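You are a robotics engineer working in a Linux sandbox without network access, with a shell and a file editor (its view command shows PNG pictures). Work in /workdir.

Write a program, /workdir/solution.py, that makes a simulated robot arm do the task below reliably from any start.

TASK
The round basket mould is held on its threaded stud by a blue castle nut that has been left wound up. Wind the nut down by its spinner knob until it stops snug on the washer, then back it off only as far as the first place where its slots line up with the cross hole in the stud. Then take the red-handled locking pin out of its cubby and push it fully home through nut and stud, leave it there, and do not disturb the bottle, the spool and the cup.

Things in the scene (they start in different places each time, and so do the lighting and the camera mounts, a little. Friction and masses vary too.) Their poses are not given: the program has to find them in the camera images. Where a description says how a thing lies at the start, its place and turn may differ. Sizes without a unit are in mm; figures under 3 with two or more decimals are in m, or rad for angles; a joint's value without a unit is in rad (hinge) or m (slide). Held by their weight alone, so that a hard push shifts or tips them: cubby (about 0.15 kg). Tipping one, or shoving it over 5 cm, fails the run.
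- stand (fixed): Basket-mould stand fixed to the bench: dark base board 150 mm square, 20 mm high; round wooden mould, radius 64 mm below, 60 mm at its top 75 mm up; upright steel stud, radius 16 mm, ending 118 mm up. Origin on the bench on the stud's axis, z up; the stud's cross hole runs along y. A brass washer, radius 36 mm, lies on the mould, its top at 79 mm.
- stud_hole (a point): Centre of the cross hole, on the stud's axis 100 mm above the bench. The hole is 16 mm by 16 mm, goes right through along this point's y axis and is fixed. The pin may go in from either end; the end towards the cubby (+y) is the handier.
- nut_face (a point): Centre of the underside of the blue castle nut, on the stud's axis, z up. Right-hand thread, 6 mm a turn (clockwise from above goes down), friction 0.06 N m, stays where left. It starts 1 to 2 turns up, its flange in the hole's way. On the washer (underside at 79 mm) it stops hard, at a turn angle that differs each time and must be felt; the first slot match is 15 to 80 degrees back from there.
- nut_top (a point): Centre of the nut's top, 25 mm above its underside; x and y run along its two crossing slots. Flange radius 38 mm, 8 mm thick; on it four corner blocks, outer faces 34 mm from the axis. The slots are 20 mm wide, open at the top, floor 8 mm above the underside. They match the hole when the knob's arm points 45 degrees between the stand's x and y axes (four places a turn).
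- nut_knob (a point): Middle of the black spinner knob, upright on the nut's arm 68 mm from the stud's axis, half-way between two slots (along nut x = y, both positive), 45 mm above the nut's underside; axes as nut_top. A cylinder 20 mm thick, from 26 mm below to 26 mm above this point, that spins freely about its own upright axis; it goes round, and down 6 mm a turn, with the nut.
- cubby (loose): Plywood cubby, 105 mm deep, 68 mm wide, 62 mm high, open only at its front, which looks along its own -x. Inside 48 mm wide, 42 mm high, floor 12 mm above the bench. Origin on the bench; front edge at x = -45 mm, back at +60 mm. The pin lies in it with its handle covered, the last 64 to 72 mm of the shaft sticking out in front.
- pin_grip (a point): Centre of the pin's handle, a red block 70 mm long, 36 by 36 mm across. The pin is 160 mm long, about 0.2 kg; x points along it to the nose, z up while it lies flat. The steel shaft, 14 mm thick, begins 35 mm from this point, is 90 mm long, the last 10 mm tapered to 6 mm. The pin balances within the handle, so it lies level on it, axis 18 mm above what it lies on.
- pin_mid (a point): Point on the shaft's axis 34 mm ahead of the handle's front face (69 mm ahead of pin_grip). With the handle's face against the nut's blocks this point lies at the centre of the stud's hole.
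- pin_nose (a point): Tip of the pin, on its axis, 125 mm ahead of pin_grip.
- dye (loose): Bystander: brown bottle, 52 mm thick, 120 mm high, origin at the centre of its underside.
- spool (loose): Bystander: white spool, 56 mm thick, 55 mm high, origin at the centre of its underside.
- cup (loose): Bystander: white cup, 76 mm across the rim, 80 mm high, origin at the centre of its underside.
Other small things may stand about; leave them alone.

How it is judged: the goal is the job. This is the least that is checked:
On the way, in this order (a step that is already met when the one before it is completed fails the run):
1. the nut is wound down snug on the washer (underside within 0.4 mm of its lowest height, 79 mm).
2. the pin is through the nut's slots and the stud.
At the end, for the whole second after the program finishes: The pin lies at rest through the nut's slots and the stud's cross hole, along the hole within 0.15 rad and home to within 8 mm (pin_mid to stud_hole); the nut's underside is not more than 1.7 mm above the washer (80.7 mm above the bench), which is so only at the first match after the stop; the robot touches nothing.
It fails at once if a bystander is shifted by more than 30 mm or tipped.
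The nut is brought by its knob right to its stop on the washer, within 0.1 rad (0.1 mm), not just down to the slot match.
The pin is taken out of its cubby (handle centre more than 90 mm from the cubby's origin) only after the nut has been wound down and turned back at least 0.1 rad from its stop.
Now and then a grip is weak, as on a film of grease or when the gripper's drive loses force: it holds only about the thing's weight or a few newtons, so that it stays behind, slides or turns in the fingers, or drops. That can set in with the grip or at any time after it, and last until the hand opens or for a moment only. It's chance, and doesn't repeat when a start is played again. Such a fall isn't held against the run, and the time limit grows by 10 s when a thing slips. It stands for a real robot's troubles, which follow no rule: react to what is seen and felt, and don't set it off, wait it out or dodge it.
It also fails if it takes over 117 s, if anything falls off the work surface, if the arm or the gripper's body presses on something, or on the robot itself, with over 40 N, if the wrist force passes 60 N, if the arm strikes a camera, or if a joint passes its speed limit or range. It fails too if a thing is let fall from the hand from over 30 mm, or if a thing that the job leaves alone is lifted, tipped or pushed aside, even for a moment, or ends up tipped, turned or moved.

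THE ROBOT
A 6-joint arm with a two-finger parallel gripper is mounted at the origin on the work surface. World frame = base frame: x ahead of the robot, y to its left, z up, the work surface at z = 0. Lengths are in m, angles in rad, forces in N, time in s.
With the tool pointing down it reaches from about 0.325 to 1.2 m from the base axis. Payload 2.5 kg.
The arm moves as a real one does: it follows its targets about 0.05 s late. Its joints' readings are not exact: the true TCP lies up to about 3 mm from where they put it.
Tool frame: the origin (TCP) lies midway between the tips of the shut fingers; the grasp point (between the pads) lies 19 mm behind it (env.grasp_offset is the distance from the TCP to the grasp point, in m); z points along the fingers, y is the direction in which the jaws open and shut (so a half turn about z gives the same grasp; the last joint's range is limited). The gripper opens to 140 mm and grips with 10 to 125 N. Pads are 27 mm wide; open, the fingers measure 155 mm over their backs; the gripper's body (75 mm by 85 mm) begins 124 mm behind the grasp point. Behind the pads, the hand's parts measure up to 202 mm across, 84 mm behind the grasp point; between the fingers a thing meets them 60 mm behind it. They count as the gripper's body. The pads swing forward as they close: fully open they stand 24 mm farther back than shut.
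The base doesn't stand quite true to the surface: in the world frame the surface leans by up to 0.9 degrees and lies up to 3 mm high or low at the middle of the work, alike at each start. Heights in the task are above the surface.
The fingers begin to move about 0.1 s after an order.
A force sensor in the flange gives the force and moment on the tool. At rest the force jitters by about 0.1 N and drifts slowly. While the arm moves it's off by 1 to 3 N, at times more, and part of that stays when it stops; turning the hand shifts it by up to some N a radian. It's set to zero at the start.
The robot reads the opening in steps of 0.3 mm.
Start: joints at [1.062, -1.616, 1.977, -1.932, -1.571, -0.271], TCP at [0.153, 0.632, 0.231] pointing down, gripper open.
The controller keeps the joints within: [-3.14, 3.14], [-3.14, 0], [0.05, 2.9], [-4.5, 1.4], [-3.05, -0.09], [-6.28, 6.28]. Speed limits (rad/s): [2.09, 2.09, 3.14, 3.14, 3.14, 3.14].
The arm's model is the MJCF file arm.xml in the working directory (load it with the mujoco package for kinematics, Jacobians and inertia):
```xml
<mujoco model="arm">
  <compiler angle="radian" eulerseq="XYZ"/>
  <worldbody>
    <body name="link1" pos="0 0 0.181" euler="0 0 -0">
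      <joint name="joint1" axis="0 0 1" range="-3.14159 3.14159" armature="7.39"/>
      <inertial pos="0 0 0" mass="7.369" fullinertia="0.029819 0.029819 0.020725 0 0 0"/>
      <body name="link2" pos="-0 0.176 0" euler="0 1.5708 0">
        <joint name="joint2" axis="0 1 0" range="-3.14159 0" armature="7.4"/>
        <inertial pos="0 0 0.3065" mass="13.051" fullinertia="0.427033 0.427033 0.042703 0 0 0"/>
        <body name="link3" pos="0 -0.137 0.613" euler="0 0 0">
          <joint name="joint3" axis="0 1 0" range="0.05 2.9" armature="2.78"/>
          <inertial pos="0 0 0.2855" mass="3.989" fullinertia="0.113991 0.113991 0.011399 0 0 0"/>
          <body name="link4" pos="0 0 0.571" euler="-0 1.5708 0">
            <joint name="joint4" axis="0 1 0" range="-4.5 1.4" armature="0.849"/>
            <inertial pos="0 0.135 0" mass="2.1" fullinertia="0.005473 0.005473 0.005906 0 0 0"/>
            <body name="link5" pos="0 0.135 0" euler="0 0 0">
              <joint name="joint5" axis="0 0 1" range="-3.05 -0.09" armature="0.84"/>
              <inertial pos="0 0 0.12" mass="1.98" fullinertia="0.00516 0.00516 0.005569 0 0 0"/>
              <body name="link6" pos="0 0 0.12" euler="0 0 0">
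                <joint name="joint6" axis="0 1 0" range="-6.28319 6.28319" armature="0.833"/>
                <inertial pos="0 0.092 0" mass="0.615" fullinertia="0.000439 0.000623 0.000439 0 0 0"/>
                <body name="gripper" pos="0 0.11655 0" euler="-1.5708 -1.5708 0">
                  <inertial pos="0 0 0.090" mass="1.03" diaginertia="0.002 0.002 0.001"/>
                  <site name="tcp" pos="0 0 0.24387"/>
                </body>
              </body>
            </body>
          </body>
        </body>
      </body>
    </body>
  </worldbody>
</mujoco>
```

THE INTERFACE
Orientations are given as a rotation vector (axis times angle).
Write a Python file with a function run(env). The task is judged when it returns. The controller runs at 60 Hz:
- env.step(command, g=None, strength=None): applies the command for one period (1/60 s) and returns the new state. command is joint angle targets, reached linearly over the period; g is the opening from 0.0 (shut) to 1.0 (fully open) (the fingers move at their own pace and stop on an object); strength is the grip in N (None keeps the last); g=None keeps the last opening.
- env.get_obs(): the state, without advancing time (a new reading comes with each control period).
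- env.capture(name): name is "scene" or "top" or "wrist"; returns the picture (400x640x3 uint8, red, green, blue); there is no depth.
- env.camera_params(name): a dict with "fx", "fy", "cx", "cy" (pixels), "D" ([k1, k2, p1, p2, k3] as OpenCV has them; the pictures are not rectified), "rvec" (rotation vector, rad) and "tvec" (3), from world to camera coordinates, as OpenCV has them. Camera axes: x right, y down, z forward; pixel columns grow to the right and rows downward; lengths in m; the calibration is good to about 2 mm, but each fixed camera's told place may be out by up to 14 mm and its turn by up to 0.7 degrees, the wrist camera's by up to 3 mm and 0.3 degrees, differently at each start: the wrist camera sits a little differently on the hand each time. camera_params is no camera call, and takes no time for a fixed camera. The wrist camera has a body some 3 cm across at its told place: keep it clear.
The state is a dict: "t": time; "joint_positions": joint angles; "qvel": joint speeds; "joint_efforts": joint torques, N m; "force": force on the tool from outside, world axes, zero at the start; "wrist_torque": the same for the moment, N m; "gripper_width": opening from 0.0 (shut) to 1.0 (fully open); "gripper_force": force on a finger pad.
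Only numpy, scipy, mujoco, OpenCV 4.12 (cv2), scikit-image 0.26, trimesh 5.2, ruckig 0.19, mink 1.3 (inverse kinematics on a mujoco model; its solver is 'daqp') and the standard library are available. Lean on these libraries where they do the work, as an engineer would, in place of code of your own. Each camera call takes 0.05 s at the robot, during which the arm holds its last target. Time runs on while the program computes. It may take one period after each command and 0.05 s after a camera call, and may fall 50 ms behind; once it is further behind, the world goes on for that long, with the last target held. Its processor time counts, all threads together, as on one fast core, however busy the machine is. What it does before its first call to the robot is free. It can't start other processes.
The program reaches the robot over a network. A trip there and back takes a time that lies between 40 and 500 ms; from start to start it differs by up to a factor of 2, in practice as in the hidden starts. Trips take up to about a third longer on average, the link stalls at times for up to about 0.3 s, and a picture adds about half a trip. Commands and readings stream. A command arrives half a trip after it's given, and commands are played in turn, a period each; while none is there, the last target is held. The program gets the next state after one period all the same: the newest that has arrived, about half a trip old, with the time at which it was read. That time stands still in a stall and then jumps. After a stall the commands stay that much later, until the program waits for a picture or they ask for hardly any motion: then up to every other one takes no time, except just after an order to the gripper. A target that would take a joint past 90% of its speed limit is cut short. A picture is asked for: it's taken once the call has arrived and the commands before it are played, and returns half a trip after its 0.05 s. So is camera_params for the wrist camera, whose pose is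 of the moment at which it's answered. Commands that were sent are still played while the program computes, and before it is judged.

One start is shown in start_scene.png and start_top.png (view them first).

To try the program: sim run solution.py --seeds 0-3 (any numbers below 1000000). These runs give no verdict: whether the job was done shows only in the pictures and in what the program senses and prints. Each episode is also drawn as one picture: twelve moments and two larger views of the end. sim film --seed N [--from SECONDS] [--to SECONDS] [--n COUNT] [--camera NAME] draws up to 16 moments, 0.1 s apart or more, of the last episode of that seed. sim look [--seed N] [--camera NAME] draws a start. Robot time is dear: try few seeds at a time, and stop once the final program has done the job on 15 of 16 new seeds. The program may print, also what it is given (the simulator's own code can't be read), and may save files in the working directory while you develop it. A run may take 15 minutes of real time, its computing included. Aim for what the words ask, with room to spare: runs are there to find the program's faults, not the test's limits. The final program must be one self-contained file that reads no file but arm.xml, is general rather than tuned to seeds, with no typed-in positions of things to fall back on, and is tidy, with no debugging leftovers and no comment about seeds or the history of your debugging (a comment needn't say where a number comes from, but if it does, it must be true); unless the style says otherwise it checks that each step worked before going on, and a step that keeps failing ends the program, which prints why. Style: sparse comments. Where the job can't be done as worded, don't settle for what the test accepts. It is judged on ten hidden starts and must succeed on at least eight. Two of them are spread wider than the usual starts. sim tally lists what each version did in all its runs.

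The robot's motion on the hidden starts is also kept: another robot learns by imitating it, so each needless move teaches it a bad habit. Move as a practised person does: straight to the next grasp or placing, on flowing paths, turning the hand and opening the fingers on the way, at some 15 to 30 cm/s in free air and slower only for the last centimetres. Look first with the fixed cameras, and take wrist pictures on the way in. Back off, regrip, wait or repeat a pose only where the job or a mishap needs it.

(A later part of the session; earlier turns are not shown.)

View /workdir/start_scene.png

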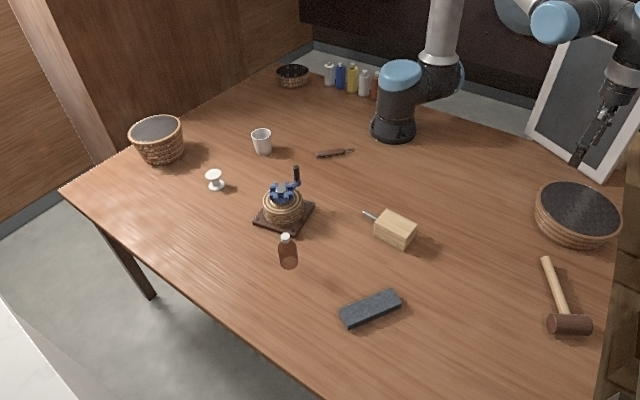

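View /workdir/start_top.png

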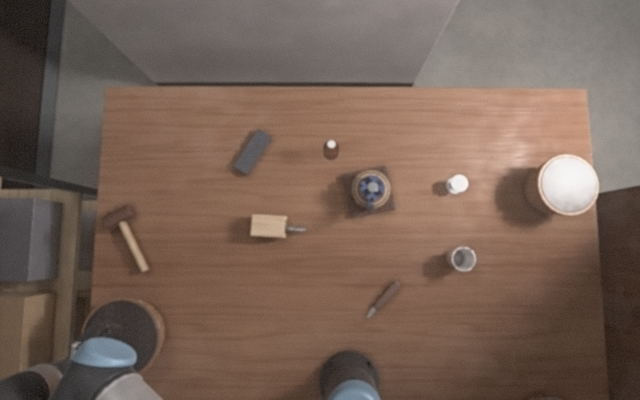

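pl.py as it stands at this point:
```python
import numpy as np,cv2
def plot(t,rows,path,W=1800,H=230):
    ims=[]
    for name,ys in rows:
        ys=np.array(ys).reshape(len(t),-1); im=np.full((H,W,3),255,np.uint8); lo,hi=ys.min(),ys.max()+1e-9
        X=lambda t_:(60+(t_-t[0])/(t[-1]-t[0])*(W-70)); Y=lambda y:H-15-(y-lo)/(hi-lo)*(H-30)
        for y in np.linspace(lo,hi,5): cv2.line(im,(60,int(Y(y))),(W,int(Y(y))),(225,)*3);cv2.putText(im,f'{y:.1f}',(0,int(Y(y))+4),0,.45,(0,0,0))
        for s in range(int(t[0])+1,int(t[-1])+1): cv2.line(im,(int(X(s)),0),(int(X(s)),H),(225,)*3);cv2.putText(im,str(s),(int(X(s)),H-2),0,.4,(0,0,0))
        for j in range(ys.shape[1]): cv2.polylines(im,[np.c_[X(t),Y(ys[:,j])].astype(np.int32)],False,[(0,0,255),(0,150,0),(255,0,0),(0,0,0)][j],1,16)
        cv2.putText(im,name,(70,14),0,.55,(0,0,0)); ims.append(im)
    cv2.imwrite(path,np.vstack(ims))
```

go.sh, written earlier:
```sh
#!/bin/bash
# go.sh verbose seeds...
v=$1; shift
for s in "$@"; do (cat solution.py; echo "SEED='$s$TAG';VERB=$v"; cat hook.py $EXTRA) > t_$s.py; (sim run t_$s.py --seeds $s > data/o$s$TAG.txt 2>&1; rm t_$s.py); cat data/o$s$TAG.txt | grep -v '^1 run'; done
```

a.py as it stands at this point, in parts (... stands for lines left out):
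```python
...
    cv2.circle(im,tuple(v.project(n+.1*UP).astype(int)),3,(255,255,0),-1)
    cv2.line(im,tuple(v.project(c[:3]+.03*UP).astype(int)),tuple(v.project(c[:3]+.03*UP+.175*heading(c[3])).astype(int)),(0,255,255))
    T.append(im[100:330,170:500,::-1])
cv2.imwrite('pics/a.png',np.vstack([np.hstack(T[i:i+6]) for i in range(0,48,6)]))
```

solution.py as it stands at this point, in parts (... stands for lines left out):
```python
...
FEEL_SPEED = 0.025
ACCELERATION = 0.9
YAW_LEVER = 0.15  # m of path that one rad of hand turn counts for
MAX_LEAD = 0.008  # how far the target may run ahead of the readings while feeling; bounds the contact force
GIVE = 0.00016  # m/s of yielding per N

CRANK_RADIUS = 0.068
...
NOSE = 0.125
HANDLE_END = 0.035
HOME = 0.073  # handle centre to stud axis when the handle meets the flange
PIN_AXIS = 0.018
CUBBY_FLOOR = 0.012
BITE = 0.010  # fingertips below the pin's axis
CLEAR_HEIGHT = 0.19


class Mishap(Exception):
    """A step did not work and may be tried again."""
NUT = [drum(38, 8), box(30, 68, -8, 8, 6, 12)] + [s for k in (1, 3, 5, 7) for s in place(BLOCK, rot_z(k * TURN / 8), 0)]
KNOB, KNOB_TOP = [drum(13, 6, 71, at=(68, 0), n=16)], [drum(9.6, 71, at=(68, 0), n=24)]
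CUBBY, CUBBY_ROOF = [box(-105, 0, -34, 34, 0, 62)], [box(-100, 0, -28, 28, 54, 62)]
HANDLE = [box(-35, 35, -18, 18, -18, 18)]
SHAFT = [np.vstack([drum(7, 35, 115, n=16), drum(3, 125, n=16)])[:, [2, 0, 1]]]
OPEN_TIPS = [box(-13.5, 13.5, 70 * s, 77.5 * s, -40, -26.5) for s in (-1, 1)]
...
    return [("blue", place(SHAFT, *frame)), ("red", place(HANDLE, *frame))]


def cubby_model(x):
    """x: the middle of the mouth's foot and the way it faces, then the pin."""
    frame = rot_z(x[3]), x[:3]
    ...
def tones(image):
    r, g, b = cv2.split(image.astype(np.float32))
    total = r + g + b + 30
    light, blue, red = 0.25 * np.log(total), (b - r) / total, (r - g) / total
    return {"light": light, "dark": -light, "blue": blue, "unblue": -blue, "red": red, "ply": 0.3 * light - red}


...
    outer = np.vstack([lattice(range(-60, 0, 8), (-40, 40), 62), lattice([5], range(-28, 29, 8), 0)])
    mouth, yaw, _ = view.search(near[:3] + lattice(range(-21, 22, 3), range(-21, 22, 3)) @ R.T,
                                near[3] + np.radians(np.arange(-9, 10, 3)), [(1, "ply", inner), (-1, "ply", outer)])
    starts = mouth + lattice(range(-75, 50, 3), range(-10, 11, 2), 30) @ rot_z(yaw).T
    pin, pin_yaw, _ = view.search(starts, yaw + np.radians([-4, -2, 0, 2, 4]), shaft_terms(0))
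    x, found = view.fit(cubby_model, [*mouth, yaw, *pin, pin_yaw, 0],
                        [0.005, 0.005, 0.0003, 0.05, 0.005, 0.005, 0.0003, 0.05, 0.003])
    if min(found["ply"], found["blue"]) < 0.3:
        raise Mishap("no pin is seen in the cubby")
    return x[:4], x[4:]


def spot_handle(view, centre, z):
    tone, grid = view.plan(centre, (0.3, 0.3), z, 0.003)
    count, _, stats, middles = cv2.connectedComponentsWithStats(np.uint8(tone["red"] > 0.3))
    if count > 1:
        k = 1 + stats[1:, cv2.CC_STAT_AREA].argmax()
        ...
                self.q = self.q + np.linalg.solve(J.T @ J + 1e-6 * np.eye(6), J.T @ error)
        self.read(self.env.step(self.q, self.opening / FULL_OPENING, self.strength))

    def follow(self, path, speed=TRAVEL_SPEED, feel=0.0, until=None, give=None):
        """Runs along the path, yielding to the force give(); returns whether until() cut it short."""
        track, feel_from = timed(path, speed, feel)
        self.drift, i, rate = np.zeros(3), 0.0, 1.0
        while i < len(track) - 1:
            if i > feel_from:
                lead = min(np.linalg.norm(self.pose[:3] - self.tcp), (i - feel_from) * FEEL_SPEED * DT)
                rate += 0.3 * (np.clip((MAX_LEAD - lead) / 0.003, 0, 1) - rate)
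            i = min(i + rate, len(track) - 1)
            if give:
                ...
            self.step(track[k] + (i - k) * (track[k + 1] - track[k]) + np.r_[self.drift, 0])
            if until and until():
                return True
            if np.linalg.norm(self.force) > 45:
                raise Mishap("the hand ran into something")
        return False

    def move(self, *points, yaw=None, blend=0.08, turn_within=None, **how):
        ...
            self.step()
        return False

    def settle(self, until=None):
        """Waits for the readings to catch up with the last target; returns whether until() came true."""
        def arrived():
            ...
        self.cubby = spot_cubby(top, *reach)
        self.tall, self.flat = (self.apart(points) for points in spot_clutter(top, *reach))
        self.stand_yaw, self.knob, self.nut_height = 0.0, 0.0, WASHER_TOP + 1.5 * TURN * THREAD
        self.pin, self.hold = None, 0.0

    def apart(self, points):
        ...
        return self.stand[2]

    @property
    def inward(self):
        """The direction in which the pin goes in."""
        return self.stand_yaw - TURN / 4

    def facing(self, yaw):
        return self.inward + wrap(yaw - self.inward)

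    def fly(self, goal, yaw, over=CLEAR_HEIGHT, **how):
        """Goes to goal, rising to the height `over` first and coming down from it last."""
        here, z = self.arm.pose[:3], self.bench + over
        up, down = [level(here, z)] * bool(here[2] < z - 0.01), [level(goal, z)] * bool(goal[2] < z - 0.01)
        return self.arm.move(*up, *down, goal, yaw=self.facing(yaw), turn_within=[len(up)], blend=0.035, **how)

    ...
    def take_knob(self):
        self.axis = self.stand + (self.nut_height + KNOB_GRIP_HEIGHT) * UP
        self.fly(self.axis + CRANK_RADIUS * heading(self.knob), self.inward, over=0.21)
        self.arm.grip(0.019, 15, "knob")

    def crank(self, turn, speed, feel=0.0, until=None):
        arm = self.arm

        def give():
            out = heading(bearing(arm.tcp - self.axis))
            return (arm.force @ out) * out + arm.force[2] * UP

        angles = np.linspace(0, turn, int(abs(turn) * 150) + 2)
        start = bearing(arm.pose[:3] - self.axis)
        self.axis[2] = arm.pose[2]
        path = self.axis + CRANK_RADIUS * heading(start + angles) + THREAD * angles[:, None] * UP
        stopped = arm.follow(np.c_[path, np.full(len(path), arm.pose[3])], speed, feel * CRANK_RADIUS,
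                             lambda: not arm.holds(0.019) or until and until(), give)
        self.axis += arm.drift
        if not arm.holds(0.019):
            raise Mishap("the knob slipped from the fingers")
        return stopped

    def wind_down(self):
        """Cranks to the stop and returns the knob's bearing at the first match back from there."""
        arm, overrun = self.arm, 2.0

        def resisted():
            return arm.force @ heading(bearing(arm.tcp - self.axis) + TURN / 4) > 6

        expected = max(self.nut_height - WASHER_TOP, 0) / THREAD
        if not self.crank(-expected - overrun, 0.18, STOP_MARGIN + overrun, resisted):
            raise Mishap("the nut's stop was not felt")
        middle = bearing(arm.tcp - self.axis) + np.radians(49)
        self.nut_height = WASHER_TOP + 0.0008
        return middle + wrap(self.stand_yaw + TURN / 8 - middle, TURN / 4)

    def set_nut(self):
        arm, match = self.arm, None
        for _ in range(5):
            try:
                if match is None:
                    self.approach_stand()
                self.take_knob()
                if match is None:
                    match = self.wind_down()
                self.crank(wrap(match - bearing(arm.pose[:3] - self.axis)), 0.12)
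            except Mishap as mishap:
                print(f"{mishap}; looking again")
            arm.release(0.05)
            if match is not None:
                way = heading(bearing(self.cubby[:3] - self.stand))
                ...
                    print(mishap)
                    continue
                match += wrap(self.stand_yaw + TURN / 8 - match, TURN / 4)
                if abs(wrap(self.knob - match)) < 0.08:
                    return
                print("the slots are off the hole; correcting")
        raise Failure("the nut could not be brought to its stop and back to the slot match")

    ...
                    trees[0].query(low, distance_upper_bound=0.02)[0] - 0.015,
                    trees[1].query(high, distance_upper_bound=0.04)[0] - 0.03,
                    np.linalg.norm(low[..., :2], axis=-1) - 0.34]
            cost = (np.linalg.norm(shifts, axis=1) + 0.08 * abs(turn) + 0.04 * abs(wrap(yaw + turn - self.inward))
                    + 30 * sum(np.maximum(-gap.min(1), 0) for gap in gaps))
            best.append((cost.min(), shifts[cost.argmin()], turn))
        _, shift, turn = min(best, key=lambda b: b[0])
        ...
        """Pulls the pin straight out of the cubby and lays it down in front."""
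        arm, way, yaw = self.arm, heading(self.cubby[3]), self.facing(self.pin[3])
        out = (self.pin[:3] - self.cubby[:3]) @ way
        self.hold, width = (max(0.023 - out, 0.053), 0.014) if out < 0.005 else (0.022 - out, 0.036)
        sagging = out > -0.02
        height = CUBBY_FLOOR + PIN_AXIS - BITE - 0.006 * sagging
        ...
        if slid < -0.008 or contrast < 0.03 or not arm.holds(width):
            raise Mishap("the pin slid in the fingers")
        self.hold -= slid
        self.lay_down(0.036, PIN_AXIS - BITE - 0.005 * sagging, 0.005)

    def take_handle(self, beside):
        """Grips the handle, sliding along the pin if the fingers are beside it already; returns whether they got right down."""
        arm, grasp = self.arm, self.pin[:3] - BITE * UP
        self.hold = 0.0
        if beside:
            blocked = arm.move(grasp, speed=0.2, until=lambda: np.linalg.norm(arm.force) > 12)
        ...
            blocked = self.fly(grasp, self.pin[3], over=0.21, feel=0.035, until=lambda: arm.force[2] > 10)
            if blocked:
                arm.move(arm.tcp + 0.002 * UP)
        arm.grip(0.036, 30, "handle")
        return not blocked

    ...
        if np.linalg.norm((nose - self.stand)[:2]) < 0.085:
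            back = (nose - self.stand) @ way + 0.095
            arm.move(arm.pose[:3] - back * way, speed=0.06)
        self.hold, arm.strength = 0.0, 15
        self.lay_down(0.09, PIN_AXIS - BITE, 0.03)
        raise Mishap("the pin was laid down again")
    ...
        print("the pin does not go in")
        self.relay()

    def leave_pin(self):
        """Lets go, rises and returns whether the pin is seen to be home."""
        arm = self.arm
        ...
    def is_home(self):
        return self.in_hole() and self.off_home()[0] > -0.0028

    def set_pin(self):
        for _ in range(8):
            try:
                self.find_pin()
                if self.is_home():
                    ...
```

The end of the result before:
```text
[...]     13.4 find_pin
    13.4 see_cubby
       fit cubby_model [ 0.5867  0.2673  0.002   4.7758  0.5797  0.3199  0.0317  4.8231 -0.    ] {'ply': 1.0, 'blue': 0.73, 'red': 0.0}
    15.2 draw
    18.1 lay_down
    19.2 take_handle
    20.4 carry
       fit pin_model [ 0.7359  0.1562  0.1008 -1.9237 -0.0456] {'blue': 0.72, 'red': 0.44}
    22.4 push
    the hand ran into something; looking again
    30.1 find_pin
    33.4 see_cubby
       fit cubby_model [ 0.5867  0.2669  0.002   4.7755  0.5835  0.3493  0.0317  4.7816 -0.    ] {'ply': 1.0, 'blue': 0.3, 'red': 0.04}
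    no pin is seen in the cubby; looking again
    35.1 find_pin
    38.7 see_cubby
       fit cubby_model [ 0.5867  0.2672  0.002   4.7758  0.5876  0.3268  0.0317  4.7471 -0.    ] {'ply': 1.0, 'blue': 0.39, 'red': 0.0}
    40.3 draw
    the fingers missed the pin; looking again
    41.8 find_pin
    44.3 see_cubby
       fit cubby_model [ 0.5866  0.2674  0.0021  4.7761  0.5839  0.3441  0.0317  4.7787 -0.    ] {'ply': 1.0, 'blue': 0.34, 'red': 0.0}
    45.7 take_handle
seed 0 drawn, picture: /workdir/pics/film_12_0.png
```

```bash
cd /workdir; cat > show.py <<'E'
import sys,pickle; from solution import *; from pl import plot
np.set_printoptions(precision=4,suppress=True,linewidth=200)
def load(s): return pickle.load(open(f'data/r{s}.pkl','rb'))
def mkview(d): return View(d['image'],d['params'],d['pose'],d['hand'])
def overlay(v,groups):
    im=cv2.resize(v.image,None,fx=1.5,fy=1.5,interpolation=cv2.INTER_CUBIC)
    if groups:
        for p in v.outline(groups)[4]: cv2.circle(im,tuple(np.round(p*1.5+.25).astype(int)),0,(0,255,0),-1)
    return im[...,::-1]
if __name__=='__main__':
    R=load(sys.argv[1]); L=R['steps']; t0,t1=(float(a) for a in sys.argv[2:4]) if len(sys.argv)>2 else (0,999)
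    L=L[(L[:,0]>t0)&(L[:,0]<t1)]
    sp=np.r_[0,np.linalg.norm(np.diff(L[:,1:4],axis=0),axis=1)]*60e3
    plot(L[:,0],[('F',L[:,8:11]),('speed',sp),('z',L[:,[3,7]]*1e3),('lead',np.clip((L[:,1:4]-L[:,5:8])*1e3,-15,15)),('w gf',np.c_[L[:,14]*1e3,L[:,15]]),('tq',L[:,11:14])],'pics/a.png',H=190)
    T=[]
    for i,d in enumerate(R['views']):
        if i==0 or not t0<d['t']<t1: continue
        f=[f for f in R['fits'] if f['view']==i and f['name'] in globals()]
        im=overlay(mkview(d),globals()[f[-1]['name']](f[-1]['x']) if f else None).copy(); cv2.putText(im,f"{i} t={d['t']:.1f}",(5,25),0,.8,(255,255,255),2); T.append(im)
    T=T[:8]
    if len(T)%2:T.append(T[0]*0)
    if T: cv2.imwrite('pics/b.png',np.vstack([np.hstack(T[i:i+2]) for i in range(0,len(T),2)]))
E
python show.py 0 0 34
```

View /workdir/pics/a.png

View /workdir/pics/b.png

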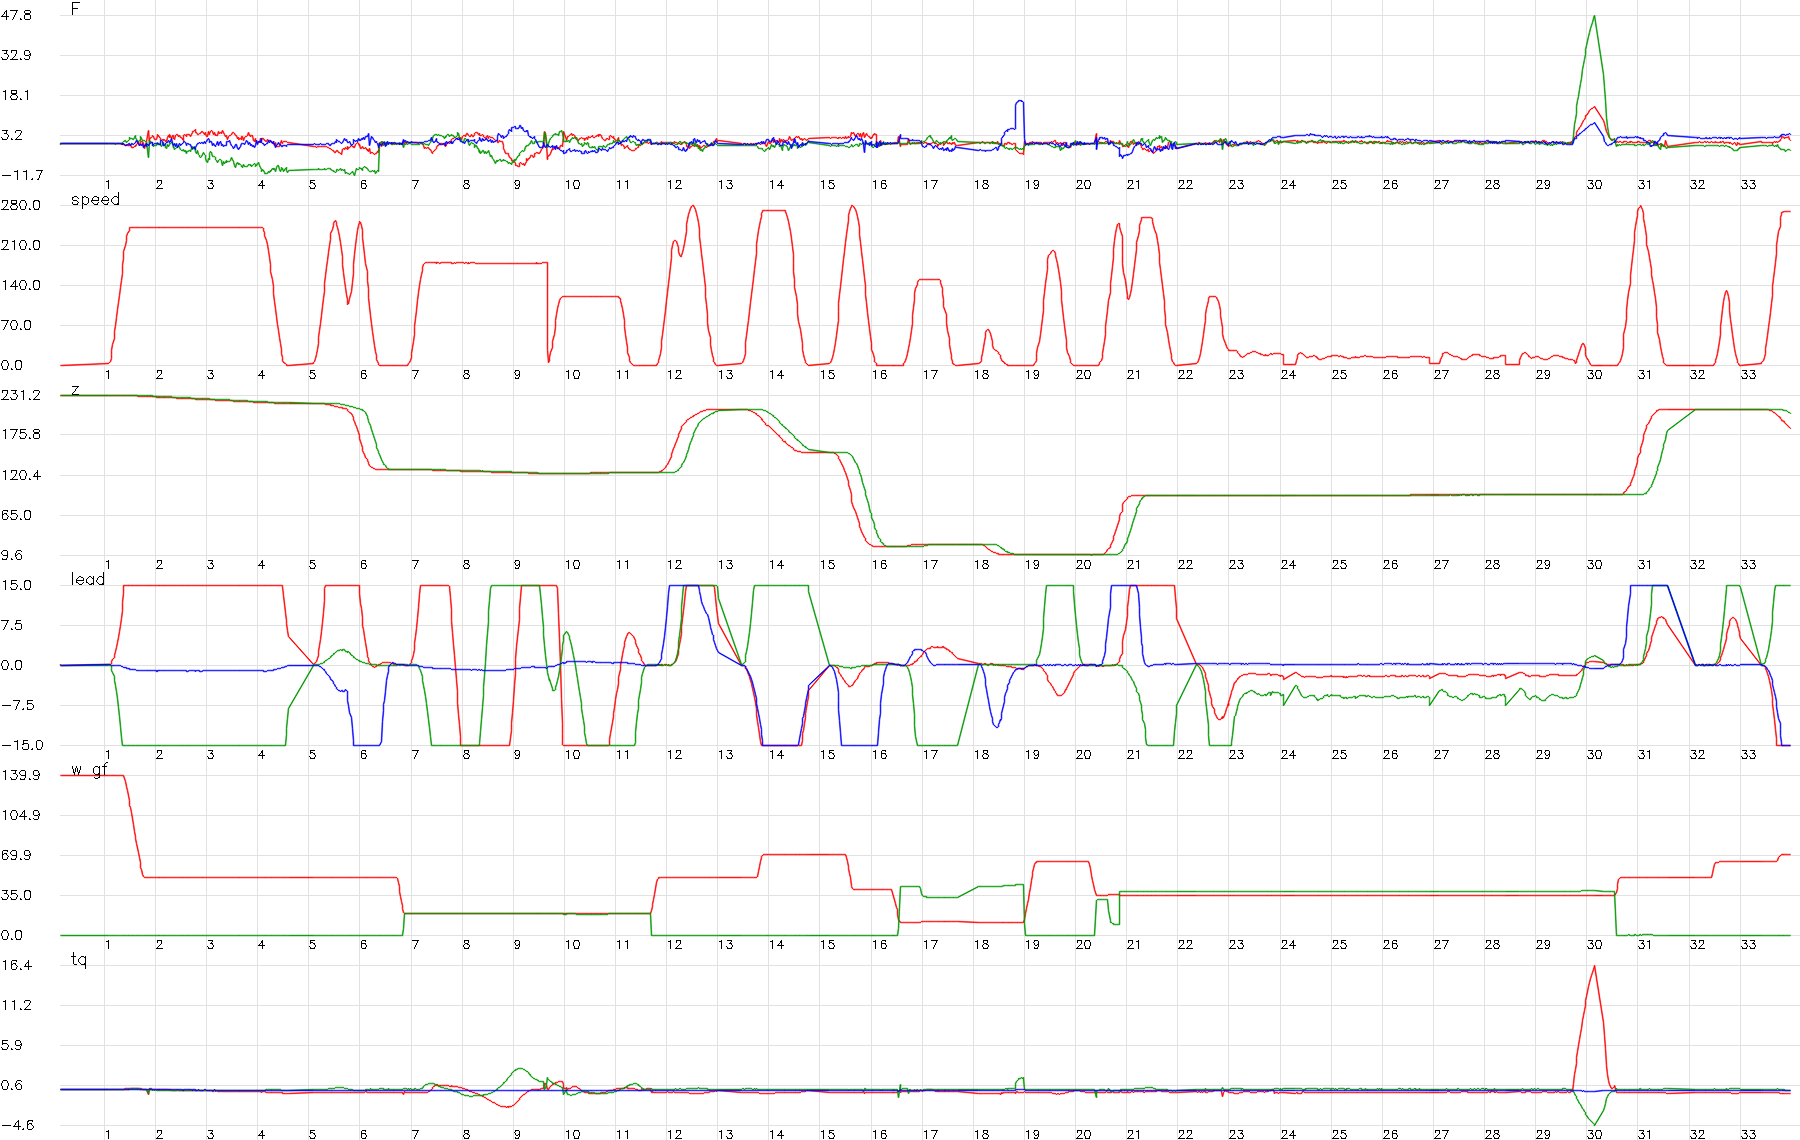

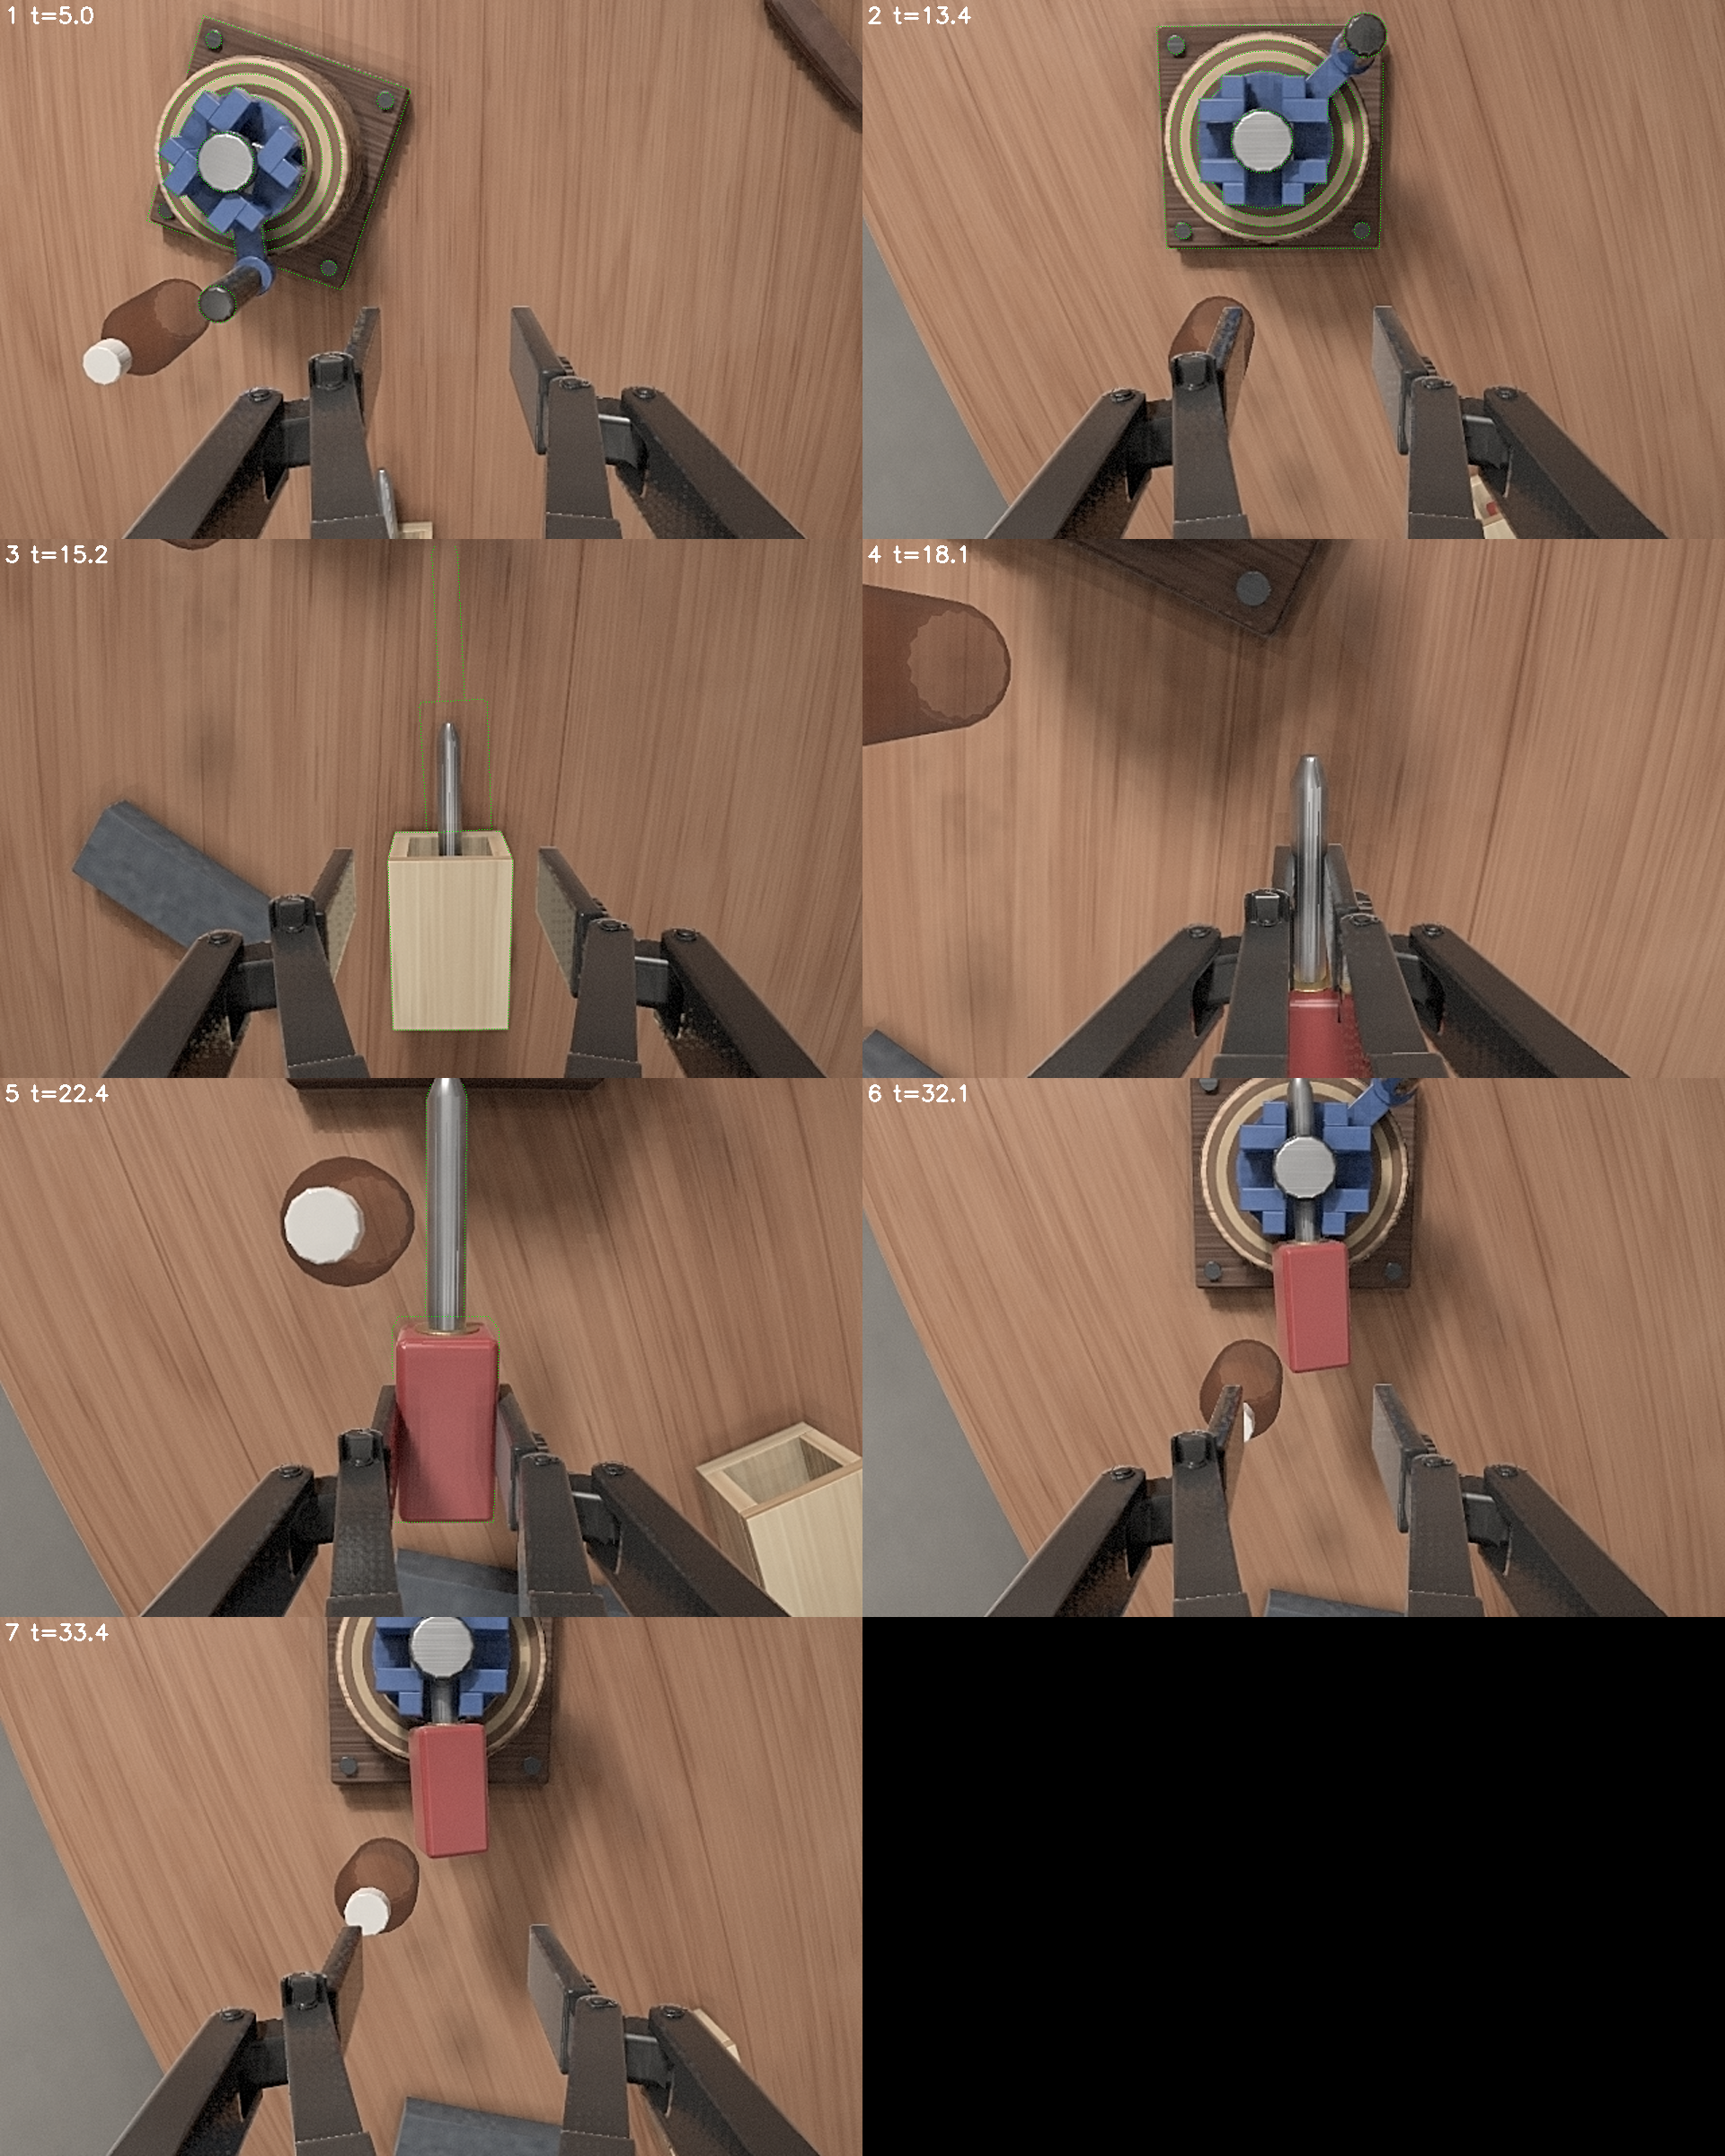

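```bash
cd /workdir; cat > ed.py <<'E'
import re
s=open('solution.py').read()
def rep(a,b):
    global s
    assert s.count(a)==1,(s.count(a),a); s=s.replace(a,b)
def between(a,b,new):
    global s
    assert s.count(a)==1,a
    i=s.index(a); j=s.index(b,i); s=s[:i]+new+s[j:]
def save(): open('solution.py','w').write(s)
E
cat > e1.py <<'E'
from ed import *
rep('''    light, blue, red = 0.25 * np.log(total), (b - r) / total, (r - g) / total
    return {"light": light, "dark": -light, "blue": blue, "unblue": -blue, "red": red, "ply": 0.3 * light - red}''',
'''    light, blue = 0.25 * np.log(total), (b - r) / total
    return {"light": light, "dark": -light, "blue": blue, "unblue": -blue, "ply": 0.3 * light - (r - g) / total,
            "red": (r - g - 1.5 * np.maximum(g - b, 0)) / total}''')
rep('HANDLE = [box(-35, 35, -18, 18, -18, 18)]','HANDLE = [np.vstack([box(-35, 35, -16, 16, -16, 16), box(-33, 33, -18, 18, -16, 16), box(-33, 33, -16, 16, -18, 18)])]')
rep('tone["red"] > 0.3','tone["red"] > 0.15')
rep('''MAX_LEAD = 0.008  # how far the target may run ahead of the readings while feeling; bounds the contact force\n''','')
rep('''def follow(self, path, speed=TRAVEL_SPEED, feel=0.0, until=None, give=None):
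        """Runs along the path, yielding to the force give(); returns whether until() cut it short."""''',
'''def follow(self, path, speed=TRAVEL_SPEED, feel=0.0, max_lead=0.006, until=None, give=None):
        """Runs along the path, yielding to the force give(); returns whether until() cut it short.

        In the last `feel` m the target stays within max_lead of the late readings, which bounds a contact's force.
        """''')
rep('(MAX_LEAD - lead) / 0.003','(max_lead - lead) / 0.002')
rep('''            if np.linalg.norm(self.force) > 45:
                raise Mishap("the hand ran into something")
''','''            force = np.linalg.norm(self.force)
            if force > max(35, least + 10):
                raise Mishap("the hand ran into something")
            least = min(least, force)
''')
rep('self.drift, i, rate = np.zeros(3), 0.0, 1.0','self.drift, i, rate, least = np.zeros(3), 0.0, 1.0, np.inf')
between('    def settle(self','    def grip','''    def settle(self):
        """Waits until the readings show the arm at rest after the last target."""
        def still():
            calm.append(abs(self.obs["qvel"]).max() < 0.008 and np.linalg.norm(self.pose[:3] - self.tcp) < 0.004)
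            return sum(calm[-4:]) == 4

        calm = []
        self.wait(still, 1.0)

''')
rep('''            raise Mishap("no pin is seen''' if 0 else 'if min(found["ply"], found["blue"]) < 0.3:','if min(found["ply"], found["blue"]) < 0.45 or contrast < 0.05:')
rep('pin, pin_yaw, _ = view.search(starts','pin, pin_yaw, contrast = view.search(starts')
rep('lattice(range(-75, 50, 3), range(-10, 11, 2), 30)','lattice(range(-69, 38, 3), range(-10, 11, 2), 30)')
between('    @property\n    def inward','    def fly','''    @property
    def inward(self):
        """The direction in which the pin goes in."""
        return self.stand_yaw - self.end * TURN / 4

    def facing(self, yaw):
        """The same direction by the shortest turn that the last joint allows."""
        yaw = self.arm.pose[3] + wrap(yaw - self.arm.pose[3])
        return yaw if abs(yaw) < 5 else wrap(yaw)

''')
rep('self.pin, self.hold = None, 0.0','self.pin, self.hold, self.end = None, 0.0, 1')
between('    def crank','    def set_nut','''    def crank(self, turn, speed, feel=0.0, until=None):
        arm = self.arm

        def give():
            out = heading(bearing(arm.tcp - self.axis))
            return (arm.force @ out) * out + arm.force[2] * UP

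        angles = np.linspace(0, turn, int(abs(turn) * 150) + 2)
        start = bearing(arm.pose[:3] - self.axis)
        self.axis[2] = arm.pose[2]
        path = self.axis + CRANK_RADIUS * heading(start + angles) + THREAD * angles[:, None] * UP
        stopped = arm.follow(np.c_[path, np.full(len(path), arm.pose[3])], speed, feel * CRANK_RADIUS, 0.008,
                             lambda: not arm.holds(KNOB_WIDTH) or until and until(), give)
        self.axis += arm.drift
        if not arm.holds(KNOB_WIDTH):
            raise Mishap("the knob slipped from the fingers")
        return stopped

    def wind_down(self):
        """Cranks to the stop and returns the knob's bearing at the first match back from there."""
        arm, overrun = self.arm, 2.0

        def resistance():
            return arm.force @ heading(bearing(arm.tcp - self.axis) + TURN / 4)

        def resisted():
            brisk = abs(arm.obs["qvel"]).max() > 0.1
            pushes.append(resistance() - 10 * brisk)
            return min(pushes[-3:]) > 5

        pushes = [0.0]
        turn = max(self.nut_height - WASHER_TOP, 0) / THREAD + overrun
        for _ in range(4):
            height = arm.pose[2]
            if not self.crank(-turn, 0.18, STOP_MARGIN + overrun, resisted):
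                break
            middle = bearing(arm.tcp - self.axis) + np.radians(49)
            arm.settle()
            if resistance() > 6:
                self.nut_height = WASHER_TOP + 0.0008
                return middle + wrap(self.stand_yaw + TURN / 8 - middle, TURN / 4)
            turn = max(turn - (height + arm.drift[2] - arm.pose[2]) / THREAD, 0.5)
        raise Mishap("the nut's stop was not felt")

''')
rep('self.arm.grip(0.019, 15, "knob")','self.arm.grip(KNOB_WIDTH, 15, "knob")')
rep('CLEAR_HEIGHT = 0.19\n','CLEAR_HEIGHT = 0.19\nKNOB_WIDTH, SHAFT_WIDTH, HANDLE_WIDTH = 0.019, 0.0125, 0.0355  # the opening as read when each is gripped\n')
rep('''                if abs(wrap(self.knob - match)) < 0.08:
                    return
                print("the slots are off the hole; correcting")''','''                if self.nut_height > WASHER_TOP + 0.0035:
                    print("the nut is still up; winding on")
                    match = None
                elif abs(wrap(self.knob - match)) > 0.08:
                    print("the slots are off the hole; correcting")
                else:
                    return''')
rep('0.053), 0.014) if out < 0.005 else (0.022 - out, 0.036)','0.053), SHAFT_WIDTH) if out < 0.005 else (0.022 - out, HANDLE_WIDTH)')
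rep('self.lay_down(0.036, PIN_AXIS - BITE - 0.005 * sagging, 0.005)','self.lay_down(0.036, PIN_AXIS - BITE + 0.0015 - 0.005 * sagging, 0.0)')
rep('arm.grip(0.036, 30, "handle")','arm.grip(HANDLE_WIDTH, 15, "handle")')
rep('self.hold, arm.strength = 0.0, 15','self.hold = 0.0')
rep(''' + 0.04 * abs(wrap(yaw + turn - self.inward))
                    + 30 *''',' + 30 *')
rep('cost = (np.linalg.norm(shifts','cost = np.linalg.norm(shifts');rep('for gap in gaps))','for gap in gaps)')
between('    def carry','    def leave_pin','''    def room(self, poses):
        """The least distance in plan between a tall thing and the held pin or the fingers."""
        return min(box_gap(self.tall, p[:3] + ahead * heading(p[3]), p[3], half).min(initial=1.0) for p in poses
                   for ahead, half in ((0.0, (0.035, 0.028)), (0.08, (0.045, 0.012))))

    def choose_end(self):
        """The hole's end towards the cubby, unless something tall stands in the way there."""
        room = {}
        for self.end in (-1, 1):
            room[self.end] = self.room([[*(self.stand - d * heading(self.inward)), self.inward]
                                        for d in np.linspace(HOME, READY + NOSE, 5)])
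        self.end = 1 if room[1] > min(0.008, room[-1]) else -1

    def carry(self):
        """Lifts the pin and brings its nose round in front of the hole, over the top if the way is not free."""
        arm = self.arm
        start, z, yaw = arm.pose.copy(), self.bench + HOLE_HEIGHT - BITE, self.facing(self.inward)
        nose = level(start[:3] + NOSE * heading(start[3]) - self.stand, 0)
        swing, u = wrap(bearing(nose) - yaw - np.pi), np.linspace(0, 1, 13)
        radius, yaws = np.linalg.norm(nose) * (1 - u) + READY * u, start[3] + (yaw - start[3]) * u
        noses = level(self.stand, z) + radius[:, None] * heading(yaw + np.pi + swing * (1 - u))
        poses = np.c_[noses - NOSE * heading(yaws), yaws]
        if abs(swing) < 1.3 and self.room(poses[2:-1]) > min(0.025, self.room(poses[-1:])):
            dropped = arm.follow(rounded(np.vstack([start, poses[::4]]), 0.04), until=self.lost(HANDLE_WIDTH))
        else:
            dropped = self.fly(poses[-1, :3], yaw, over=0.185, until=self.lost(HANDLE_WIDTH))
        view = None if dropped else arm.look()
        self.pin = np.r_[arm.tcp + BITE * UP, bearing(arm.frame[:, 0]), 0]
        if not arm.holds(HANDLE_WIDTH):
            raise Mishap("the pin dropped")
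        found = self.see_pin(view, [0.008, 0.008, 0.001, 0.03, 0.1])
        self.hold = (arm.tcp - self.pin[:3]) @ heading(yaw)
        if found["red"] < 0.4 or abs(self.pin[4]) > 0.1 or abs(self.hold) > 0.012:
            print("the pin shifted in the fingers")
            self.relay()

    def push(self):
        """Feeds the pin through, yielding sideways, until its handle meets the nut."""
        arm, way = self.arm, heading(self.inward)

        def short(of):
            return (self.stand - of[:3]) @ way + self.hold - HOME

        def give():
            return arm.force - (arm.force @ way) * way

        def resisted():
            return arm.force @ way < -7 or not arm.holds(HANDLE_WIDTH)

        def advance(left, **how):
            travel = short(arm.pose) - left
            return travel > 0 and arm.move(arm.pose[:3] + travel * way, until=resisted, give=give, **how)

        arm.tare = arm.obs["force"].copy()
        entered = NOSE - HOME + 0.003
        for _ in range(3):
            if not (advance(entered, speed=0.15, feel=0.02) or advance(-0.002, speed=0.07, feel=0.004)):
                arm.settle()
                if arm.force @ way > -4:
                    advance(-0.012, feel=0.012, max_lead=0.004)
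            arm.settle()
            self.pin = np.r_[arm.tcp - self.hold * way + BITE * UP, self.inward, 0]
            if not arm.holds(HANDLE_WIDTH):
                raise Mishap("the pin dropped")
            if short(arm.tcp) < 0.003:
                return
            arm.move(arm.tcp - 0.006 * way + 2 * GIVE * give(), speed=0.03)
            arm.settle()
        print("the pin does not go in")
        self.relay()

''')
rep('PIN_AXIS = 0.018\n',"READY = 0.085  # nose to stud axis before the push, clear of the knob\nPIN_AXIS = 0.018\n")
rep('''    def set_pin(self):
''','''    def set_pin(self):
        self.choose_end()
''')
save()
E
python e1.py; cat > a.py <<'E'
from show import *
R=load(0)
for i in (5,6,7):
    v=mkview(R['views'][i]); t=v.tone['red']; print(np.percentile(t,[50,90,95,99]))
    if i==5:
        f=[f for f in R['fits'] if f['view']==5][0]; print(f['guess'],v.fit(pin_model,f['guess'],f['spread'],*f['args']))
    else:
        x=measure_loose_pin(v,.0017); print(x,(x[:3]-[.6642,-.0407,.0017])@rot_z(-.3463-np.pi/2))
for i,d in enumerate(R['views']):
    f=[f for f in R['fits'] if f['view']==i and f['name']=='cubby_model']
    if f:
        v=mkview(d); m=f[0]['guess']; print(v.search(m[:3]+lattice(range(-69,38,3),range(-10,11,2),30)@rot_z(m[3]).T,m[3]+np.radians([-4,-2,0,2,4]),shaft_terms(0)))
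E
python a.py; cat > x1.py <<'E'
_lp=Job.leave_pin
def lp(self):
    a=self.arm; way=heading(self.inward); r=[]
    def u(): r.append((round(float((a.tcp-p0)@way*1e3),1),round(float(a.force@way),1))); return a.force@way<-40
    p0=a.tcp.copy()
    try: a.move(a.pose[:3]+.010*way,speed=.004,until=u)
    except Mishap: pass
    print(r[::8]); return _lp(self)
Job.leave_pin=lp
E
EXTRA=x1.py ./go.sh 1 5
```

```text
[0.0061 0.0164 0.0464 0.1875]
[ 0.7364  0.1596  0.1014 -1.9171  0.    ] (array([ 0.7361,  0.1576,  0.1004, -1.9216, -0.005 ]), {'blue': np.float64(0.7298850574712644), 'red': np.float64(0.47244094488188976)})
[0.0047 0.0136 0.0201 0.1933]
[ 0.6828  0.0356  0.0755 -2.1256  0.2379] [-0.0781 -0.0084  0.0738]
[0.0048 0.0136 0.0203 0.1945]
[ 0.6779  0.0234  0.0977 -2.143   0.4184] [-0.0649 -0.0088  0.096 ]
(array([0.5822, 0.3225, 0.0317]), np.float64(4.785147155632459), np.float32(0.13531806))
(array([0.5908, 0.3277, 0.0317]), np.float64(4.775837796305358), np.float32(0.01035995))
(array([0.5908, 0.3277, 0.0317]), np.float64(4.775837796305358), np.float32(0.0103364885))
(array([0.5902, 0.3395, 0.0317]), np.float64(4.775813747270771), np.float32(0.010248639))
seed 5: ran (54.67 s, 0.7 s of it while the program computed)
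  peaks (forces smoothed over 0.04 s; joint_speed as a share of its limit): {'wrist_N': 23.38, 'joint_speed': 0.33}
  printed:
       fit model [0.0012 0.0009 0.0013] {'dark': 0.78}
       fit <lambda> [0.5709 0.237  4.6579] {'ply': 0.96}
    0.5 approach_stand
    4.2 see_stand
       fit stand_model [ 0.4907 -0.0455  0.0024 -0.1631  5.5041  0.0865 -0.0101  0.0008] {'dark': 0.91, 'blue': 0.72, 'light': 1.0, 'unblue': 0.81}
    4.6 take_knob
    6.7 wind_down
    6.7 crank
    12.7 crank
    15.4 see_stand
       fit stand_model [ 0.4892 -0.0447  0.0035 -0.1661  5.3268  0.0828  0.0029  0.0049] {'dark': 0.93, 'blue': 0.82, 'light': 1.0, 'unblue': 0.62}
    the nut is still up; winding on
    15.9 approach_stand
    16.9 see_stand
       fit stand_model [ 0.491  -0.0455  0.002  -0.1632  5.317   0.0807 -0.0104  0.0013] {'dark': 0.93, 'blue': 0.79, 'light': 1.0, 'unblue': 0.67}
    17.3 take_knob
    19.4 wind_down
    19.4 crank
    21.9 crank
    24.6 see_stand
       fit stand_model [ 0.4892 -0.0448  0.0034 -0.167   5.3285  0.0829  0.0031  0.0051] {'dark': 0.92, 'blue': 0.8, 'light': 1.0, 'unblue': 0.6}
    the nut is still up; winding on
    25.0 approach_stand
    26.0 see_stand
       fit stand_model [ 0.491  -0.0457  0.0021 -0.1643  5.3177  0.0808 -0.0106  0.0032] {'dark': 0.94, 'blue': 0.78, 'light': 1.0, 'unblue': 0.65}
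    26.4 take_knob
    28.5 wind_down
    28.5 crank
    30.9 crank
    33.6 see_stand
       fit stand_model [ 0.4893 -0.0447  0.0035 -0.1659  5.3293  0.0829  0.0026  0.0047] {'dark': 0.91, 'blue': 0.83, 'light': 1.0, 'unblue': 0.6}
    the nut is still up; winding on
    33.9 approach_stand
    35.0 see_stand
       fit stand_model [ 0.491  -0.0455  0.002  -0.1628  5.3197  0.0806 -0.0105  0.002 ] {'dark': 0.94, 'blue': 0.79, 'light': 1.0, 'unblue': 0.7}
    35.4 take_knob
    37.5 wind_down
    37.5 crank
    41.2 crank
    43.9 see_stand
       fit stand_model [ 0.4893 -0.0448  0.0035 -0.1673  5.3318  0.0829  0.0026  0.0043] {'dark': 0.95, 'blue': 0.8, 'light': 1.0, 'unblue': 0.59}
    the nut is still up; winding on
    44.3 approach_stand
    45.3 see_stand
       fit stand_model [ 0.491  -0.0456  0.002  -0.1635  5.3197  0.0808 -0.0103  0.0034] {'dark': 0.93, 'blue': 0.79, 'light': 1.0, 'unblue': 0.68}
    45.7 take_knob
    47.8 wind_down
    47.8 crank
    50.1 crank
    52.8 see_stand
       fit stand_model [ 0.4893 -0.0447  0.0034 -0.168   5.331   0.0828  0.0018  0.0042] {'dark': 0.94, 'blue': 0.8, 'light': 1.0, 'unblue': 0.64}
    the nut is still up; winding on
    stopped: the nut could not be brought to its stop and back to the slot match
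seed 5 drawn, picture: /workdir/pics/film_13_5.png
```

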